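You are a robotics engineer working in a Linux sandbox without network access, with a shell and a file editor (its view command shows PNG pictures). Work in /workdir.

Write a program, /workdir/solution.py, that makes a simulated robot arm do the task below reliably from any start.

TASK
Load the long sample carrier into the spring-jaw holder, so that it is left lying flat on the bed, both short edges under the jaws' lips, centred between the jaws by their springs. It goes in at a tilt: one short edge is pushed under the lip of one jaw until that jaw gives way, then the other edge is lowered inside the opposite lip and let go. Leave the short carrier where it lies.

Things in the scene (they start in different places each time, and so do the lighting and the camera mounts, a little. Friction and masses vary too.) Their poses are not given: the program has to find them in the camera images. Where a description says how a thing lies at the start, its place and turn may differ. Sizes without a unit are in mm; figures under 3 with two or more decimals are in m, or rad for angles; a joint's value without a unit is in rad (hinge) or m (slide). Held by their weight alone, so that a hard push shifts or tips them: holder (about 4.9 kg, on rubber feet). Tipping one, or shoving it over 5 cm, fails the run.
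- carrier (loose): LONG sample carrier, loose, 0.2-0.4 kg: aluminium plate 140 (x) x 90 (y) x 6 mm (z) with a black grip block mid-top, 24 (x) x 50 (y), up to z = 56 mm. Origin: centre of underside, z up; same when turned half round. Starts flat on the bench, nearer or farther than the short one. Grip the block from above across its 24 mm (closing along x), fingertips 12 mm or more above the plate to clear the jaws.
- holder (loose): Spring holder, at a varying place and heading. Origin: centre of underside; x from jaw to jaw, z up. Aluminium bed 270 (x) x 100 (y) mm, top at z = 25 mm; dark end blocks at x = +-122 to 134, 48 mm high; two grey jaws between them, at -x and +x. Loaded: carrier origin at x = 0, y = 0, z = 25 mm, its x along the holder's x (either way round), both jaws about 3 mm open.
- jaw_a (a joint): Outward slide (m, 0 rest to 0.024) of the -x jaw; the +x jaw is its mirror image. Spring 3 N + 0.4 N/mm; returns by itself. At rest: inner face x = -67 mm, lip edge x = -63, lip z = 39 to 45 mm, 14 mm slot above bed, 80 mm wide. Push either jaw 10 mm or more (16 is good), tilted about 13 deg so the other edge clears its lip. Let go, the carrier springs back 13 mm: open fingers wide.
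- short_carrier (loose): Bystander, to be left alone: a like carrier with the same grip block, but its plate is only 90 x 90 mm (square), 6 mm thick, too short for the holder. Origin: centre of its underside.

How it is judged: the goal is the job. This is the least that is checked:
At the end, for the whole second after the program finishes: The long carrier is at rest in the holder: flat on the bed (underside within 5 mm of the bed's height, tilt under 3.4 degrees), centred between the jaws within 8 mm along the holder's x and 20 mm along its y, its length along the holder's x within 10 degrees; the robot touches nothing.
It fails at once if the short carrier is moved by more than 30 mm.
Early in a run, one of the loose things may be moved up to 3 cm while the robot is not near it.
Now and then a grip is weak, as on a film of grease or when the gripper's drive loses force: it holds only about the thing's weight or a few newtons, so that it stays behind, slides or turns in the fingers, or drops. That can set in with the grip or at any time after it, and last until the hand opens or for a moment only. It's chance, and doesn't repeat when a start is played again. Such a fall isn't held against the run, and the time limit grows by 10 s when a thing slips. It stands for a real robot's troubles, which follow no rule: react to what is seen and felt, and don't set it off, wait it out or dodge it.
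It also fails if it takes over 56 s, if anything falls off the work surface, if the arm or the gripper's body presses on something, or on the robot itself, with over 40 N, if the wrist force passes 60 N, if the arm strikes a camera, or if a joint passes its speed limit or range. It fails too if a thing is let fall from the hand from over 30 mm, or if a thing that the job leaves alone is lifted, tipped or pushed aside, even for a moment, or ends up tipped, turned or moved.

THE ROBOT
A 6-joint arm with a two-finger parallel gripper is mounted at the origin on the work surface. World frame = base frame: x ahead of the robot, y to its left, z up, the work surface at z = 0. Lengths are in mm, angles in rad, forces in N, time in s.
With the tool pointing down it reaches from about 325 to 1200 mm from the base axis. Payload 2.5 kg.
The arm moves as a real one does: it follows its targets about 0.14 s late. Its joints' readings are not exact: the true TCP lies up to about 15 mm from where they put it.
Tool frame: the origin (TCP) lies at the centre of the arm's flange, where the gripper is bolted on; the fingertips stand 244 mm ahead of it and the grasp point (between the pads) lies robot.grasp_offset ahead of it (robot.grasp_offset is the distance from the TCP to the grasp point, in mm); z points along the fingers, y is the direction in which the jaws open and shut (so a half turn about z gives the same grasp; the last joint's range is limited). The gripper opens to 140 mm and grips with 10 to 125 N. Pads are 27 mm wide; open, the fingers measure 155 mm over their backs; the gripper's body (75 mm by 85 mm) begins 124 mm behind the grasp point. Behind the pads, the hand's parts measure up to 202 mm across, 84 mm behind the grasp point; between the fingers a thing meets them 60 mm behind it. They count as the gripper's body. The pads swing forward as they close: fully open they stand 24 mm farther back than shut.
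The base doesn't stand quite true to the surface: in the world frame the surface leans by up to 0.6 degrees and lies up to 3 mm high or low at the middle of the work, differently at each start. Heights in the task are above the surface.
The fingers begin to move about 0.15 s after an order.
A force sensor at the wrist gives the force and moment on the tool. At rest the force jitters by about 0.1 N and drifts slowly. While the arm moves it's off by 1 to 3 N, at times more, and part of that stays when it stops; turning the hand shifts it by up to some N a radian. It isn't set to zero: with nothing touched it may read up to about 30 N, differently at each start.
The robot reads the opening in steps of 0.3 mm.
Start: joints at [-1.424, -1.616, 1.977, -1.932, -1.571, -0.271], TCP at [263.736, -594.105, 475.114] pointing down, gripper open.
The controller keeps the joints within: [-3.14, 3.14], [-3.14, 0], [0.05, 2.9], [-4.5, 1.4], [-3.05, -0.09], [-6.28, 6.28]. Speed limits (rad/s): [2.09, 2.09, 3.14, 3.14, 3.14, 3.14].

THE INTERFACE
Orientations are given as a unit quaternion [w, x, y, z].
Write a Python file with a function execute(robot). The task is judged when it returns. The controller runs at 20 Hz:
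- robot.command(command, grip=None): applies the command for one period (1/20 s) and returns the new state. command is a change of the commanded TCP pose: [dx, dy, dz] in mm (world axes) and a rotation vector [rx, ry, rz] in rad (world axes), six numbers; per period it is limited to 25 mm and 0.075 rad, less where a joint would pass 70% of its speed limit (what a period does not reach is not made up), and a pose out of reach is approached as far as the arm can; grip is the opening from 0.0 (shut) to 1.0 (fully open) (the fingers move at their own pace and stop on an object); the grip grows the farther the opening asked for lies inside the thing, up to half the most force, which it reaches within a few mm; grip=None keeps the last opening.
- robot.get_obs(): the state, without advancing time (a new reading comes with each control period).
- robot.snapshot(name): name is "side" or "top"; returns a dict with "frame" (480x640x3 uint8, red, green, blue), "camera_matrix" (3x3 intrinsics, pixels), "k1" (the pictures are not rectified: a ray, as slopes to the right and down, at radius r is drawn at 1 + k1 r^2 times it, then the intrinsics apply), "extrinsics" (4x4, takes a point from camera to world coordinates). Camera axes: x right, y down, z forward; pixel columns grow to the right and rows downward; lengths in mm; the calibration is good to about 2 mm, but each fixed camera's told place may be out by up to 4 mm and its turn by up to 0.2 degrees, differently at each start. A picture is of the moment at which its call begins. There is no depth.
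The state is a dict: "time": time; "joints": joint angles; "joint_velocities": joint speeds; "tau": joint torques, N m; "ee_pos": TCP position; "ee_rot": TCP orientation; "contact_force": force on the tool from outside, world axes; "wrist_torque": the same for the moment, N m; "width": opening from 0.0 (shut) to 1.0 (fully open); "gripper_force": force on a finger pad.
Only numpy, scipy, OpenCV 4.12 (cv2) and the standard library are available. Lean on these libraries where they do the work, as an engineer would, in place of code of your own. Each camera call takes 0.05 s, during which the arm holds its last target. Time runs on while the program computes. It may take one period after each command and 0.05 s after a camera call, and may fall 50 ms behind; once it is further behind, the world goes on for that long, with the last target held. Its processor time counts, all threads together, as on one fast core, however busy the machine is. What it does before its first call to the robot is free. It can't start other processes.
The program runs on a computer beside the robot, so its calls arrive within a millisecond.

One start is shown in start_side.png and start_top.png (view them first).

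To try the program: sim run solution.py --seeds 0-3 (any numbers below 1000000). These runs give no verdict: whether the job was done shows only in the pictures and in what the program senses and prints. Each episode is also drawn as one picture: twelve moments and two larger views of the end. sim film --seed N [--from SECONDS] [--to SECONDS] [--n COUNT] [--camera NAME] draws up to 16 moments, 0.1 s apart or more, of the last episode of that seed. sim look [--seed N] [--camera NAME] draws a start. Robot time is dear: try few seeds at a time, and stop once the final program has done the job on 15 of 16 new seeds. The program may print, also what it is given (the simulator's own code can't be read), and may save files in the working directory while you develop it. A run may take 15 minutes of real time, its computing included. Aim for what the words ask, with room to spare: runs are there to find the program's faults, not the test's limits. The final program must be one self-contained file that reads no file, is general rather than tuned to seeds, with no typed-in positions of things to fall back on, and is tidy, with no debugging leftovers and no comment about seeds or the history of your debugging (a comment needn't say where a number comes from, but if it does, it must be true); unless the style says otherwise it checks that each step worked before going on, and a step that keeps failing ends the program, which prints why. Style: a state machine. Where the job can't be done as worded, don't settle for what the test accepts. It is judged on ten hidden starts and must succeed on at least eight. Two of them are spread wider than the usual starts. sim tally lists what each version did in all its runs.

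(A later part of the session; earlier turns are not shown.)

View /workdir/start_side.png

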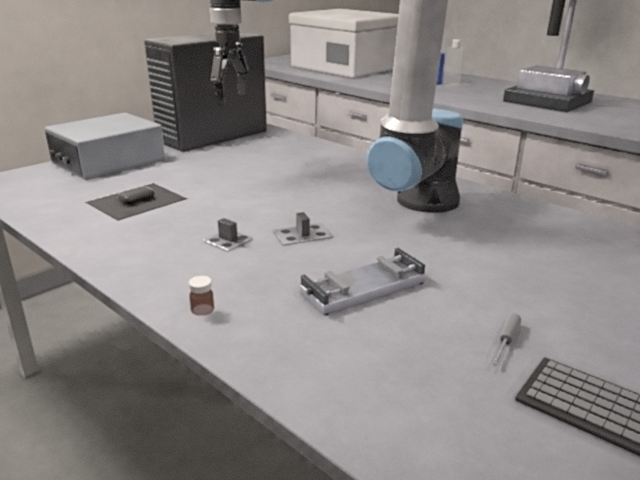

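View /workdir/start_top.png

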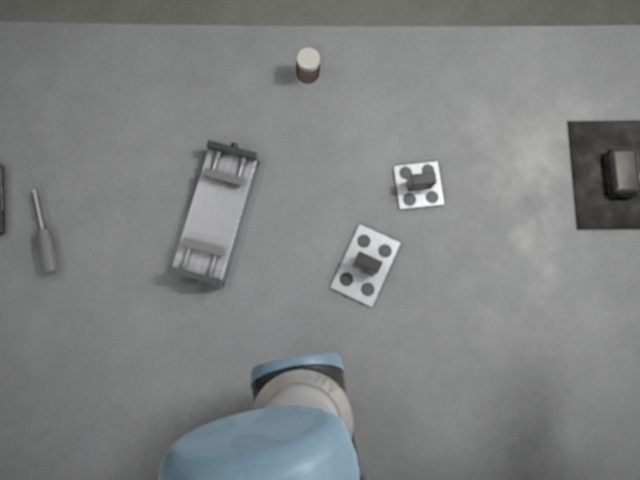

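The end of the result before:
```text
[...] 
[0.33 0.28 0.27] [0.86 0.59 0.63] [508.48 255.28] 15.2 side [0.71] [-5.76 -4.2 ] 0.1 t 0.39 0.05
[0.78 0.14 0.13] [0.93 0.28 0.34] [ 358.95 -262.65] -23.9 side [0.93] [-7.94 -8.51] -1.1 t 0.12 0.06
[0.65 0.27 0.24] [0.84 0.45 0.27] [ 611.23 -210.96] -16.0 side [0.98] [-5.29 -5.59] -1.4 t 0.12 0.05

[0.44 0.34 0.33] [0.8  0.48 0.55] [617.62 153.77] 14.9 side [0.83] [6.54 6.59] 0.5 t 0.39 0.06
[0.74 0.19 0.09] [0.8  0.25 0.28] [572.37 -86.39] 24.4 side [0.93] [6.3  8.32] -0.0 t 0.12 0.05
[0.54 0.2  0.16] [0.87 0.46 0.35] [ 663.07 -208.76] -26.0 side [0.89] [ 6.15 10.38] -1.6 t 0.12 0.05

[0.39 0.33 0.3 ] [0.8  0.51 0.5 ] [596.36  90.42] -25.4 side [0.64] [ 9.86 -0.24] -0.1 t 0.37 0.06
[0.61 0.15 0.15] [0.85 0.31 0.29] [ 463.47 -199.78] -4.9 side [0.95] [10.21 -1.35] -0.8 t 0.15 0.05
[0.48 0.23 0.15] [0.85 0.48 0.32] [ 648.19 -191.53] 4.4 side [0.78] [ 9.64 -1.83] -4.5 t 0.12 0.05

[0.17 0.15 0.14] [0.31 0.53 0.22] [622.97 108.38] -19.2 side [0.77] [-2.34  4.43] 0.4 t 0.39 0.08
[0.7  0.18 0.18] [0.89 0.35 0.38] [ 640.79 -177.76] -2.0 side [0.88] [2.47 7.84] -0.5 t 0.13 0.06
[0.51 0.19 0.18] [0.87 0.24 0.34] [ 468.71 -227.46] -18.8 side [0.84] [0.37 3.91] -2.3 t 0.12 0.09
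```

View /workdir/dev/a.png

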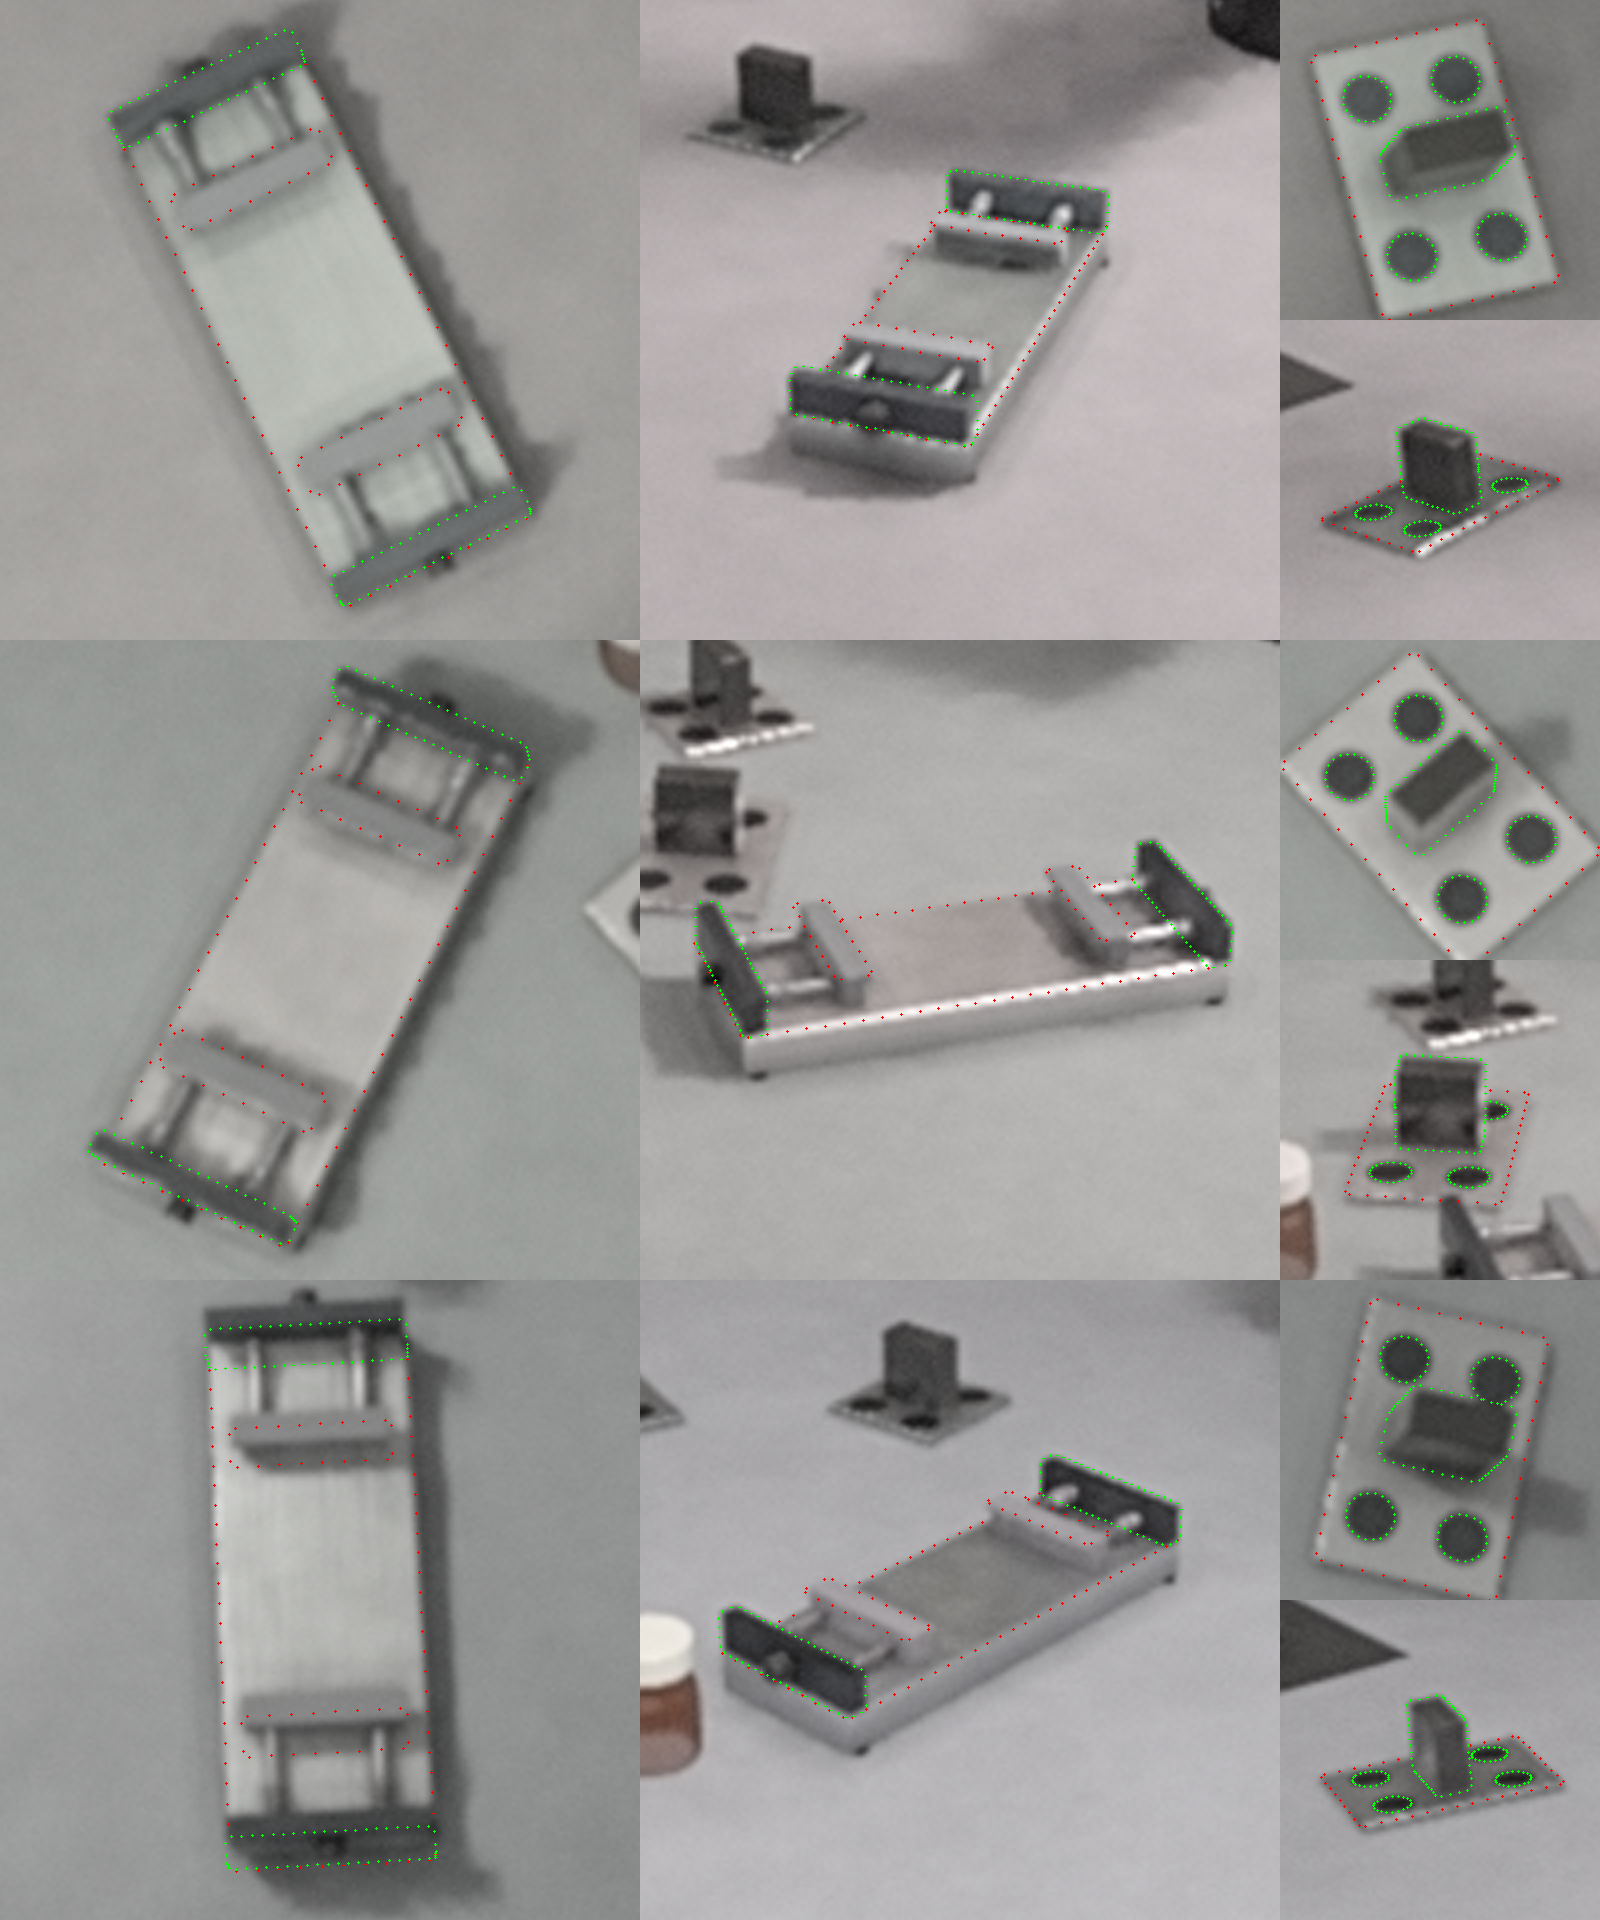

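```bash
cd /workdir; python3 - <<'E'
s=open('dev/vision.py').read()
s=s.replace("""        rows = []
        for corners""","""        rows = []
        overhead = eye[2] > np.hypot(*eye[:2])      # from above, side faces mirror their surroundings
        for corners""").replace("                if signed:\n","                if signed and not overhead:\n")
s=s.replace("rows.append([*p, *np.eye(3)[axis], *corners.mean(0), signed])","rows.append([*p, *np.eye(3)[axis], *inner, signed])")
s=s.replace("            for axis, i, j in","            inner = corners.mean(0)\n            if overhead:\n                inner[2] = corners[1, 2]\n            for axis, i, j in")
s=s.replace("83 * s","79 * s")
open('dev/vision.py','w').write(s)
E
cat > dev/tv2.py <<'E'
from tv import *
acc=[];ims=[]
for f in sorted(glob.glob('dev/cap_*.pkl')):
    d=pickle.load(open(f,'rb'));top,side=View(d['top']),View(d['side'])
    for m in (CARRIER,SHORT_CARRIER,HOLDER):
        c=candidates(top,m)
        r=[fit(m,g,[top]) for _,g in c]
        T,s=max(r,key=lambda a:a[1][0])
        T2,s2=fit(m,T,[side],reaches=(6,4,3,2,2))
        print(np.array([a[1][0] for a in r]),T[:2,3],round(np.degrees(heading(T)),1),'side',s2,T2[:2,3]-T[:2,3],round(np.degrees(heading(T2)-heading(T)),1))
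    row=[]
    for z in (48,45,25):
        g=np.stack(np.meshgrid(np.arange(-160,160,.25),np.arange(-70,70,.25),[z]),-1)[:,:,0]
        row.append(top.sample(top.project(apply(T,g))))
    acc.append(np.vstack(row)/np.median(row[0])*120)
    ims.append(crop(top,d['top'],m,T,s=3))
    print()
a=np.mean(acc,0);cv2.imwrite('dev/a.png',a.clip(0,255).astype('u1'))
cv2.imwrite('dev/b.png',np.vstack([np.hstack(ims[i*4:i*4+4]) for i in range(3)]))
E
python3 dev/tv2.py
```

View /workdir/dev/a.png

View /workdir/dev/b.png

```text
[0.99 0.28 0.24] [ 584.91 -291.  ] 10.2 side [0.91] [ 5.79 -4.58] -0.9
[0.94 0.5  0.37] [ 414.71 -163.45] 13.4 side [0.91] [ 1.84 -6.22] -0.9
[0.19 0.36 0.31] [535.97 152.46] 22.1 side [0.54] [12.16  1.7 ] -0.1

[1.   0.22 0.29] [618.26 -15.79] 40.2 side [0.9] [-7.25 -3.52] 0.6
[0.9 0.6 0.4] [ 482.15 -151.28] -15.3 side [0.86] [-6.05 -1.28] -0.9
[0.6  0.55 0.5 ] [612.86 188.77] -24.1 side [0.84] [-8.68  0.53] -2.1

[0.93 0.26 0.36] [ 619.7  -310.17] -13.0 side [0.87] [-1.74  2.71] -1.4
[0.94 0.4  0.36] [ 427.77 -163.67] 9.6 side [0.92] [0.41 6.64] -2.6
[0.54 0.39 0.41] [601.42  80.25] 4.5 side [0.92] [9.61 4.11] -0.5

[1.   0.47 0.33] [483.71 -96.16] -16.9 side [0.91] [8.49 5.02] -0.2
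[0.84 0.54 0.28] [ 644.28 -144.52] -22.2 side [0.91] [7.99 5.51] -0.8
[0.52 0.44 0.38] [629.02  90.35] -11.7 side [0.81] [5.86 4.62] 0.4

[0.98 0.27 0.32] [592.69 -58.5 ] -8.2 side [0.96] [ 9.44 11.09] -0.3
[0.89 0.45 0.46] [ 456.14 -152.21] -22.1 side [0.9] [14.02 14.66] -0.7
[0.57 0.56 0.29] [451.12 231.78] -21.8 side [0.75] [15.45 21.95] 0.6

[0.9  0.24 0.26] [ 651.22 -173.9 ] -11.5 side [0.93] [7.26 0.96] 0.1
[0.92 0.25 0.27] [ 472.91 -197.49] -1.6 side [0.92] [ 5.59 -1.05] -0.8
[0.65 0.48 0.43] [700.61 142.97] -22.9 side [0.79] [6.74 1.85] 0.7

[0.9  0.37 0.27] [642.58 -79.02] 25.3 side [0.98] [ 0.84 -2.1 ] -0.4
[0.89 0.26 0.33] [ 411.69 -167.43] -5.4 side [0.96] [3.57 0.09] -1.0
[0.48 0.42 0.48] [553.57 215.27] -18.6 side [0.89] [ 9.05 -1.77] 3.7

[0.97 0.29 0.15] [ 541.56 -154.76] -20.7 side [0.91] [-0.54  2.8 ] -0.0
[0.83 0.38 0.59] [ 795.25 -109.02] 7.4 side [0.95] [0.31 4.3 ] -1.1
[0.66 0.49 0.46] [640.8   76.89] -6.6 side [0.92] [1.1  3.82] -0.2

[1.   0.33 0.18] [ 359.16 -262.64] -24.1 side [0.93] [-8.15 -8.52] -0.8
[0.87 0.53 0.29] [ 611.04 -211.1 ] -16.1 side [0.99] [-5.09 -5.4 ] -1.2
[0.74 0.59 0.5 ] [508.04 254.86] 15.3 side [0.71] [-5.2  -3.74] -0.0

[1.   0.3  0.25] [572.62 -86.31] 24.4 side [0.93] [6.07 8.14] 0.0
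[0.83 0.59 0.39] [ 662.64 -208.71] -26.0 side [0.9] [ 6.58 10.36] -1.6
[0.69 0.48 0.45] [616.51 153.94] 14.8 side [0.84] [7.58 6.59] 0.5

[0.99 0.33 0.29] [ 463.66 -199.88] -4.9 side [0.96] [10.02 -1.12] -0.9
[0.86 0.55 0.32] [ 647.93 -191.69] 4.2 side [0.78] [ 9.94 -1.55] -4.1
[0.56 0.38 0.32] [595.55  90.26] -25.4 side [0.63] [10.74 -0.09] -0.2

[0.99 0.38 0.48] [ 640.91 -177.88] -2.0 side [0.88] [2.4  7.93] -0.5
[0.93 0.37 0.38] [ 468.4  -227.68] -19.2 side [0.84] [0.66 4.21] -1.9
[0.22 0.26 0.23] [633.4  123.61] -8.8 side [0.77] [-12.79 -10.73] -9.9
```

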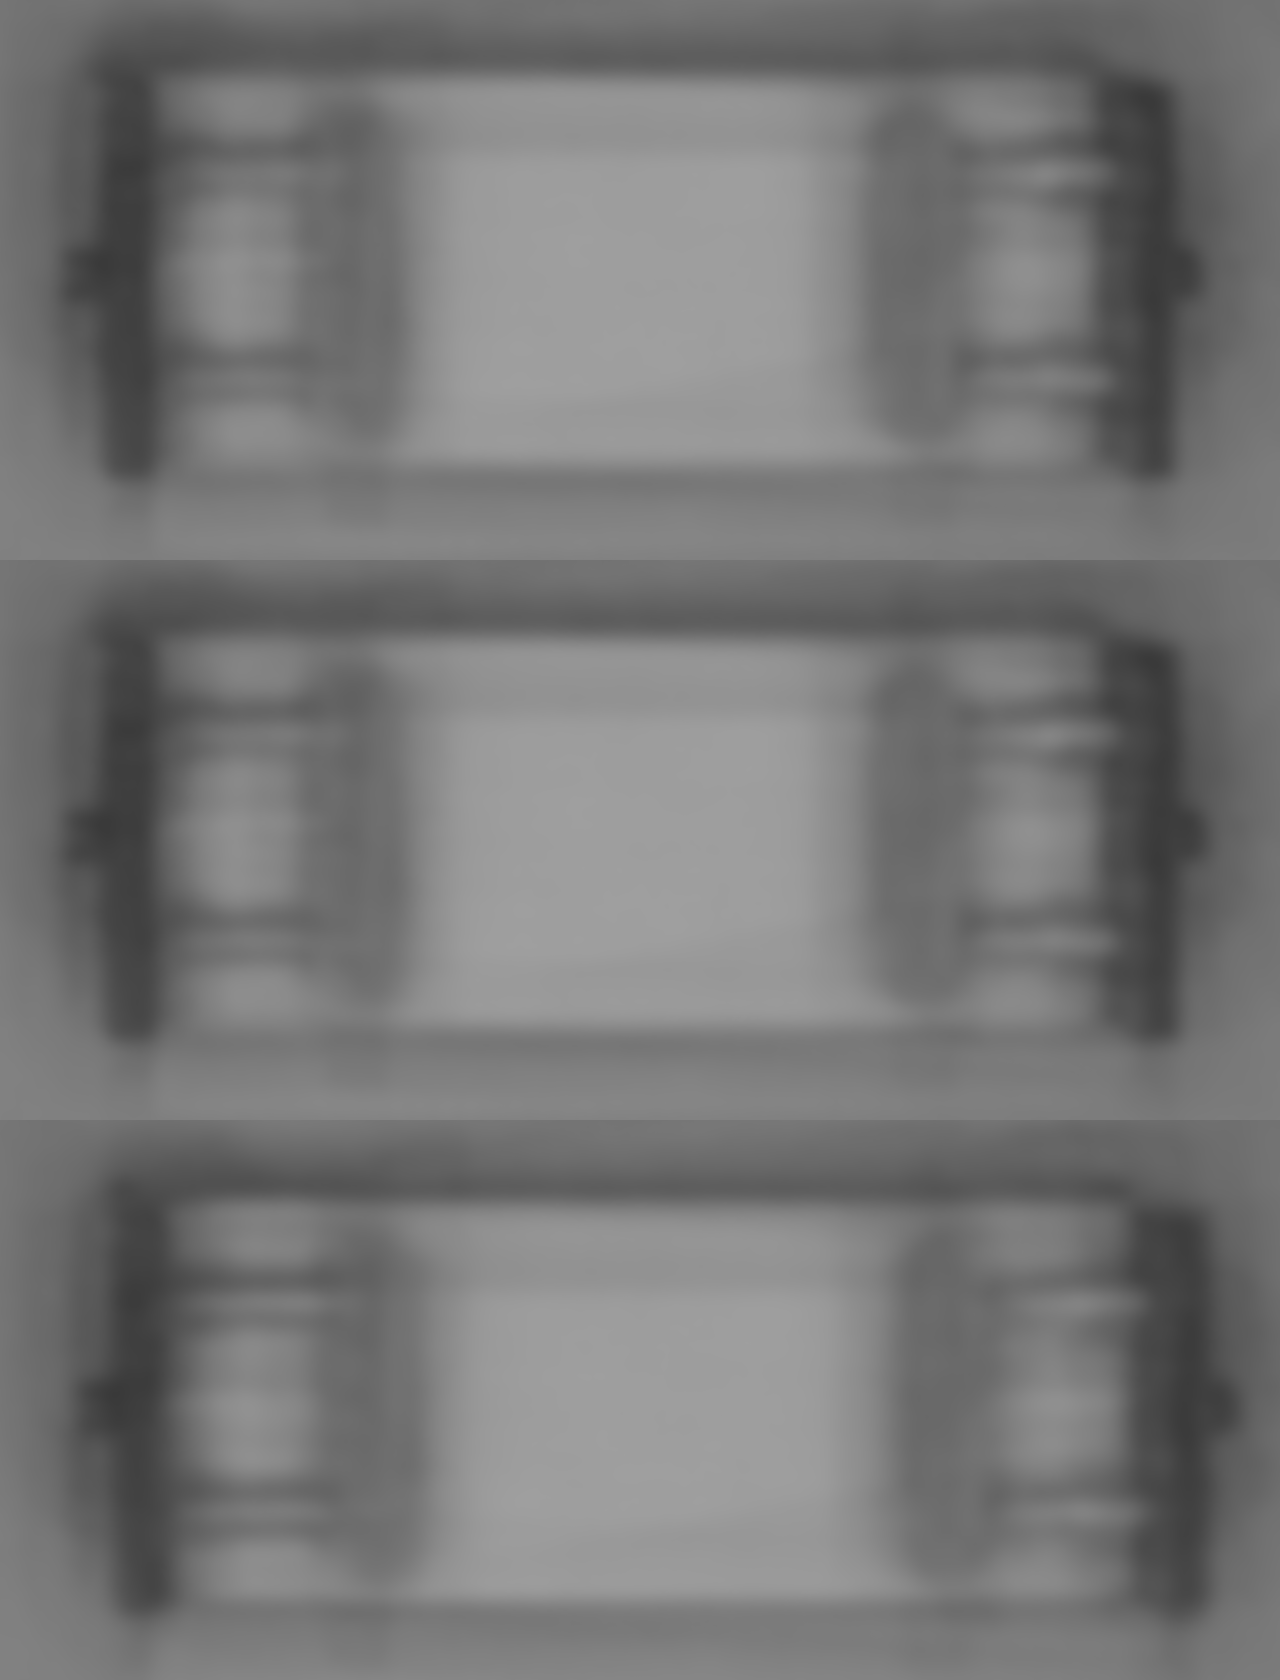

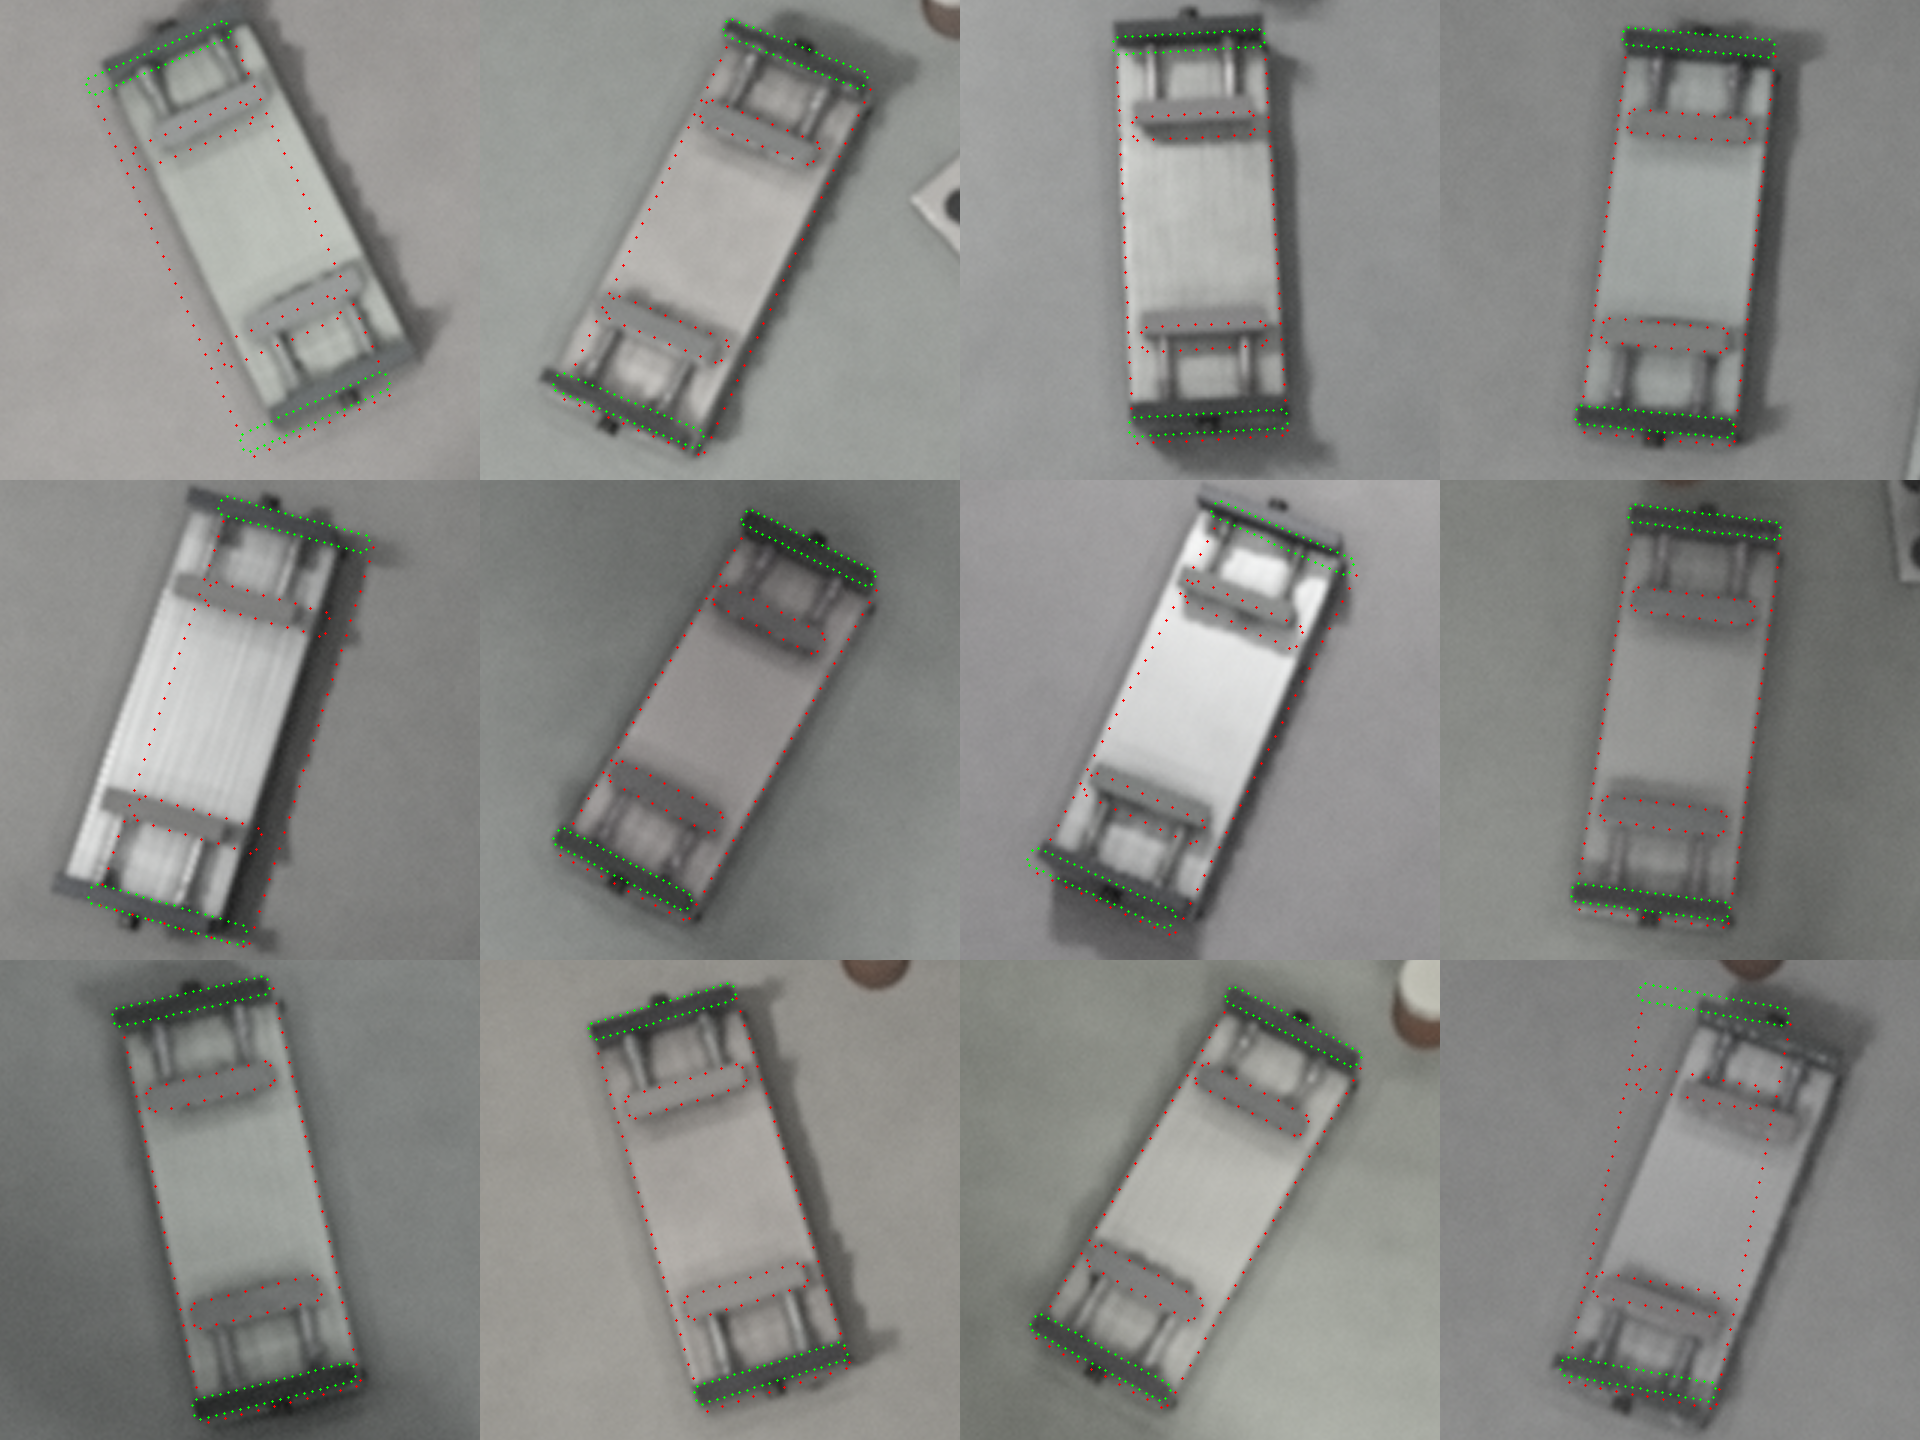

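```bash
cd /workdir; sim run dev/cap.py --seeds 12-27 | grep -c ran; python3 - <<'E'
s=open('dev/vision.py').read()
s=s.replace("""        self.grey = cv2.GaussianBlur(grey, (0, 0), 0.6)
""","""        self.grey = cv2.GaussianBlur(grey, (0, 0), 0.6)
        log = np.log(cv2.GaussianBlur(grey, (0, 0), 1.0) + 5)
        self.gradient = np.dstack([cv2.Sobel(log, -1, *d, scale=1 / 8) for d in ((1, 0), (0, 1))])
""")
s=s.replace('''    def find_edges(self, rows, T, reach):
        """Search across each outline point for an edge within `reach` pixels."""
''','''    def draw(self, rows, T):
        """Pixels of outline points, and their outward normals in the picture."""
''')
s=s.replace("""        normal *= np.sign((normal * outward).sum(1, keepdims=True) + 1e-9)
""","""        return pixel, normal * np.sign((normal * outward).sum(1, keepdims=True) + 1e-9)

    def edge_scores(self, rows, T, offsets):
        \"\"\"How well the outline lies on edges when T is moved by each of the offsets.\"\"\"
        pixel, normal = self.draw(rows, T)
        points = apply(T, rows[:, :3])
        per_mm = np.array([self.project(points + axis) - pixel for axis in (X, Y, Z)])
        moved = (pixel + np.tensordot(offsets, per_mm, 1)).astype(np.float32)
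        gradient = cv2.remap(self.gradient, moved, None, cv2.INTER_LINEAR)
        across = gradient[..., 0] * normal[:, 0] + gradient[..., 1] * normal[:, 1]
        across = np.where(rows[:, 9] > 0, across, np.abs(across))
        return np.tanh(across / 0.12).mean(1)

    def find_edges(self, rows, T, reach):
        \"\"\"Search across each outline point for an edge within `reach` pixels.\"\"\"
        pixel, normal = self.draw(rows, T)
""")
s=s[:s.index("def candidates")]+'''def lattice(*reaches, step=3.0):
    return np.array(list(itertools.product(*[np.arange(-(r // step), r // step + 1) * step for r in reaches])))


def scan(model, guesses, offsets, views, screens=()):
    """The best of all the guesses moved by all the offsets, and its score."""
    best = guesses[0], -np.inf
    outlines = [view.outline(model, guesses[len(guesses) // 2], screens)[::2] for view in views]
    for guess in guesses:
        score = np.mean([v.edge_scores(rows, guess, offsets) for v, rows in zip(views, outlines)], 0)
        if score.max() > best[1]:
            best = pose(offsets[score.argmax()]) @ guess, score.max()
    return best


def turned(T, axis, degrees):
    return [T @ pose(rotvec=axis * angle) for angle in np.radians(degrees)]


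def candidates(model, views, height, count=3):
    """Level poses at which the model's dark marks, at `height`, match plan views of the bench."""
    cell = 4.0
    grid = np.stack(np.meshgrid(np.arange(200, 1050, cell), np.arange(-600, 600, cell), [height]), -1)[:, :, 0]
    plan = np.mean([np.log(view.sample(view.project(grid)).clip(0) + 5) for view in views], 0)
    u, v = np.meshgrid(*[np.arange(-14, 15) * cell] * 2)

    def mean_over(mask):
        return cv2.filter2D(plan, -1, (mask / mask.sum()).astype(np.float32))

    def shifted(image, offset):
        return cv2.warpAffine(image, np.c_[np.eye(2), -offset[:2] / cell], image.shape[::-1],
                              borderMode=cv2.BORDER_REPLICATE)

    radius = np.hypot(u, v)
    dark = mean_over((radius > 14) & (radius < 20)) - mean_over(radius < 10)
    best, best_angle = np.zeros_like(plan), np.zeros_like(plan)
    for angle in np.radians(np.arange(-90, 90, 4)):
        turn = pose(rotvec=Z * angle)
        if model is HOLDER:
            x, y = np.moveaxis(np.dstack([u, v]) @ turn[:2, :2], -1, 0)
            bar = mean_over((np.abs(x) < 7) & (np.abs(y) < 48))
            flank = np.minimum(shifted(bar, 30 * turn[:, 0]), shifted(bar, -30 * turn[:, 0]))
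            dark, marks = flank - bar, [128 * X, -128 * X]
        else:
            marks = model.discs
        score = np.min([shifted(dark, m) for m in apply(turn, marks)], axis=0)
        best_angle[score > best] = angle
        best = np.maximum(best, score)
    found = []
    for _ in range(count):
        _, peak, _, (col, row) = cv2.minMaxLoc(best)
        found.append((peak,pose([*grid[row, col, :2], 0], Z * best_angle[row, col])))
        cv2.circle(best, (col, row), 8, 0, -1)
    return found
'''
open('dev/vision.py','w').write(s)
E
cat > dev/tv2.py <<'E'
from tv import *
acc=[];ims=[]
for f in sorted(glob.glob('dev/cap_*.pkl')):
    d=pickle.load(open(f,'rb'));top,side=View(d['top']),View(d['side'])
    sh=[];t0=time.process_time()
    for m in (CARRIER,SHORT_CARRIER):
        c=candidates(m,[top],6)
        r=[fit(m,g,[top]) for _,g in c]
        T,s=max(r,key=lambda a:a[1][0])
        T2,s2=fit(m,scan(m,[T],lattice(27,27,0),[side])[0],[side],spread=FLAT*[1,1,1,1,1,1e-3])
        sh.append(T[:3,3]-T2[:3,3]);print(s,s2,end='')
    side=View(d['side'],np.mean(sh,0));m=HOLDER
    t1=time.process_time()
    c=candidates(m,[top,side],42)
    r=[scan(m,turned(g,Z,np.arange(-10,11,2)),lattice(24,24,0),[top,side]) for _,g in c]
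    T,s=max(r,key=lambda a:a[1])
    T,s=fit(m,T,[top,side],reaches=(2,2,2))
    t2=time.process_time()
    T1,s1=fit(m,T,[top],reaches=(2,2));T2,s2=fit(m,T,[side],reaches=(2,2))
    print((sh[0]-sh[1])[:2],np.array([p for p,_ in c]),np.array([a[1] for a in r]),s,(T1-T)[:2,3],(T2-T)[:2,3],np.degrees([heading(T1)-heading(T),heading(T2)-heading(T)]),'%.2f %.2f'%(t1-t0,t2-t1))
    ims.append(crop(top,d['top'],m,T,s=2))
cv2.imwrite('dev/b.png',np.vstack([np.hstack(ims[i*7:i*7+7]) for i in range(4)]))
E
python3 dev/tv2.py
```

View /workdir/dev/b.png

```text
16
[0.99] [0.92][0.94] [0.9][-4.02 -1.45] [0.27 0.23 0.2 ] [0.44 0.35 0.2 ] [0.23 0.8 ] [2.5  0.58] [-1.15 -0.12] [-0.19 -0.06] 0.50 0.47
[1.] [0.9][0.9] [0.87][1.25 2.06] [0.56 0.41 0.4 ] [0.52 0.51 0.48] [0.6  0.76] [ 1.03 -0.36] [-1.43 -0.63] [0.04 0.11] 0.44 0.47
[0.93] [0.86][0.94] [0.91][2.32 3.61] [0.63 0.42 0.41] [0.56 0.56 0.35] [0.54 0.91] [0.18 0.27] [-0.34 -1.  ] [ 0.23 -0.3 ] 0.47 0.46
[1.] [0.91][0.84] [0.91][-0.47  0.47] [0.64 0.5  0.38] [0.53 0.45 0.4 ] [0.47 0.79] [ 1.09 -0.04] [-1.15 -0.58] [-0.04  0.4 ] 0.44 0.47
[0.98] [0.96][0.89] [0.9][4.75 3.51] [0.55 0.39 0.39] [0.56 0.46 0.55] [0.66 0.7 ] [0.01 0.53] [-1.71 -5.19] [-0.07  0.33] 0.45 0.45
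[0.91] [0.93][0.92] [0.92][-1.6  -1.96] [0.51 0.37 0.37] [0.51 0.43 0.44] [0.63 0.79] [ 0.14 -0.35] [0.32 1.21] [-0.23  0.39] 0.47 0.46
[0.91] [0.98][0.89] [0.95][2.58 2.27] [0.53 0.39 0.33] [0.51 0.46 0.42] [0.34 0.88] [1.07 0.7 ] [-0.96 -2.31] [-0.12 -0.17] 0.47 0.45
[0.97] [0.91][0.83] [0.94][0.91 1.18] [0.62 0.47 0.42] [0.54 0.51 0.4 ] [0.66 0.9 ] [-0.47  0.04] [0.68 0.37] [ 0.03 -0.2 ] 0.43 0.46
[1.] [0.92][0.87] [0.99][3.31 3.06] [0.32 0.22 0.21] [0.55 0.36 0.39] [0.75 0.65] [ 0.05 -1.06] [1.18 2.06] [0.05 0.08] 0.43 0.46
[1.] [0.93][0.83] [0.88][0.81 2.11] [0.41 0.3  0.28] [0.56 0.41 0.55] [0.64 0.84] [-0.39  0.66] [ 0.62 -1.57] [-0.37  0.28] 0.45 0.45
[0.99] [0.94][0.87] [0.77][-0.19 -0.54] [0.31 0.26 0.23] [0.44 0.29 0.44] [0.56 0.64] [-0.05 -0.17] [0.7  1.24] [ 0.07 -0.11] 0.44 0.43
[0.99] [0.88][0.93] [0.84][-1.65 -4.03] [0.38 0.28 0.25] [0.4  0.36 0.41] [0.29 0.76] [ 2.06 -0.51] [-1.71 -1.66] [-0.14  0.31] 0.44 0.47
[0.9] [0.99][0.77] [0.84][-0.95 -0.79] [0.49 0.36 0.35] [0.46 0.45 0.32] [0.42 0.83] [0.12 0.34] [-1.35 -2.8 ] [-0.13  0.02] 0.45 0.48
[0.93] [0.89][0.81] [0.91][-2.19 -0.58] [0.35 0.28 0.21] [0.49 0.35 0.22] [0.44 0.84] [-0.23 -0.12] [0.99 0.58] [ 0.08 -0.16] 0.47 0.44
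[0.95] [0.71][0.95] [0.96][-4.12 -2.61] [0.48 0.36 0.33] [0.51 0.38 0.51] [0.4  0.87] [ 0.27 -0.06] [-0.15  0.15] [-0.    0.07] 0.45 0.45
[0.95] [0.99][0.89] [0.98][0.81 0.91] [0.56 0.42 0.33] [0.56 0.47 0.44] [0.59 0.71] [ 0.09 -1.4 ] [1.13 3.97] [0.33 0.29] 0.42 0.46
[0.98] [0.97][0.94] [0.96][ 0.37 -0.67] [0.57 0.4  0.39] [0.61 0.47 0.53] [0.71 0.91] [-0.32 -0.81] [1.14 2.4 ] [-0.11  0.22] 0.44 0.46
[1.] [0.97][0.86] [0.9][ 0.6  -0.02] [0.59 0.46 0.37] [0.52 0.51 0.4 ] [0.2  0.86] [3.12 0.1 ] [-0.89 -1.35] [0.04 0.09] 0.41 0.46
[0.99] [0.98][0.88] [0.91][-1.93 -2.16] [0.46 0.36 0.31] [0.55 0.34 0.5 ] [0.52 0.75] [ 0.77 -0.02] [-1.31 -1.03] [ 0.23 -0.3 ] 0.44 0.46
[1.] [0.87][0.91] [0.88][-5.24 -3.34] [0.5  0.39 0.37] [0.48 0.45 0.34] [0.34 0.77] [1.31 0.33] [-1.95 -3.15] [-0.01 -0.28] 0.48 0.46
[0.98] [0.93][0.82] [0.85][-2.23 -2.6 ] [0.21 0.18 0.17] [0.46 0.29 0.34] [0.55 0.4 ] [-0.6  -0.59] [4.62 3.83] [ 0.07 -0.1 ] 0.46 0.45
[0.88] [0.92][0.83] [0.98][-0.69 -1.79] [0.46 0.39 0.34] [0.49 0.48 0.34] [0.49 0.86] [-0.02 -0.95] [0.98 2.45] [0.01 0.03] 0.36 0.29
[0.96] [0.85][0.83] [0.88][0.85 3.91] [0.43 0.29 0.24] [0.42 0.33 0.36] [0.15 0.86] [-2.05  0.77] [0.5  0.26] [-0.17  0.14] 0.27 0.29
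[0.97] [0.92][0.84] [0.88][1.19 1.11] [0.32 0.23 0.22] [0.42 0.38 0.3 ] [0.22 0.87] [-0.03 -0.06] [0.76 0.8 ] [-0.05  0.1 ] 0.30 0.28
[1.] [0.99][0.9] [0.86][2.8 1.8] [0.57 0.43 0.29] [0.55 0.46 0.4 ] [0.52 0.79] [0.51 0.14] [-1.42 -1.3 ] [ 0.05 -0.16] 0.31 0.30
[1.] [0.94][0.86] [0.94][-0.17  0.31] [0.44 0.33 0.32] [0.49 0.36 0.38] [0.44 0.64] [ 0.69 -0.29] [-1.56 -0.31] [-0.15  0.21] 0.42 0.40
[0.89] [0.9][0.83] [0.9][-2.66 -1.81] [0.41 0.3  0.22] [0.47 0.31 0.46] [0.47 0.88] [ 0.33 -0.26] [-1.02 -0.08] [ 0.08 -0.04] 0.42 0.29
[0.86] [0.72][0.84] [0.93][2.35 3.32] [0.44 0.36 0.32] [0.4  0.47 0.33] [0.48 0.84] [2.1  1.94] [-0.92 -1.71] [ 0.25 -0.15] 0.27 0.31
```

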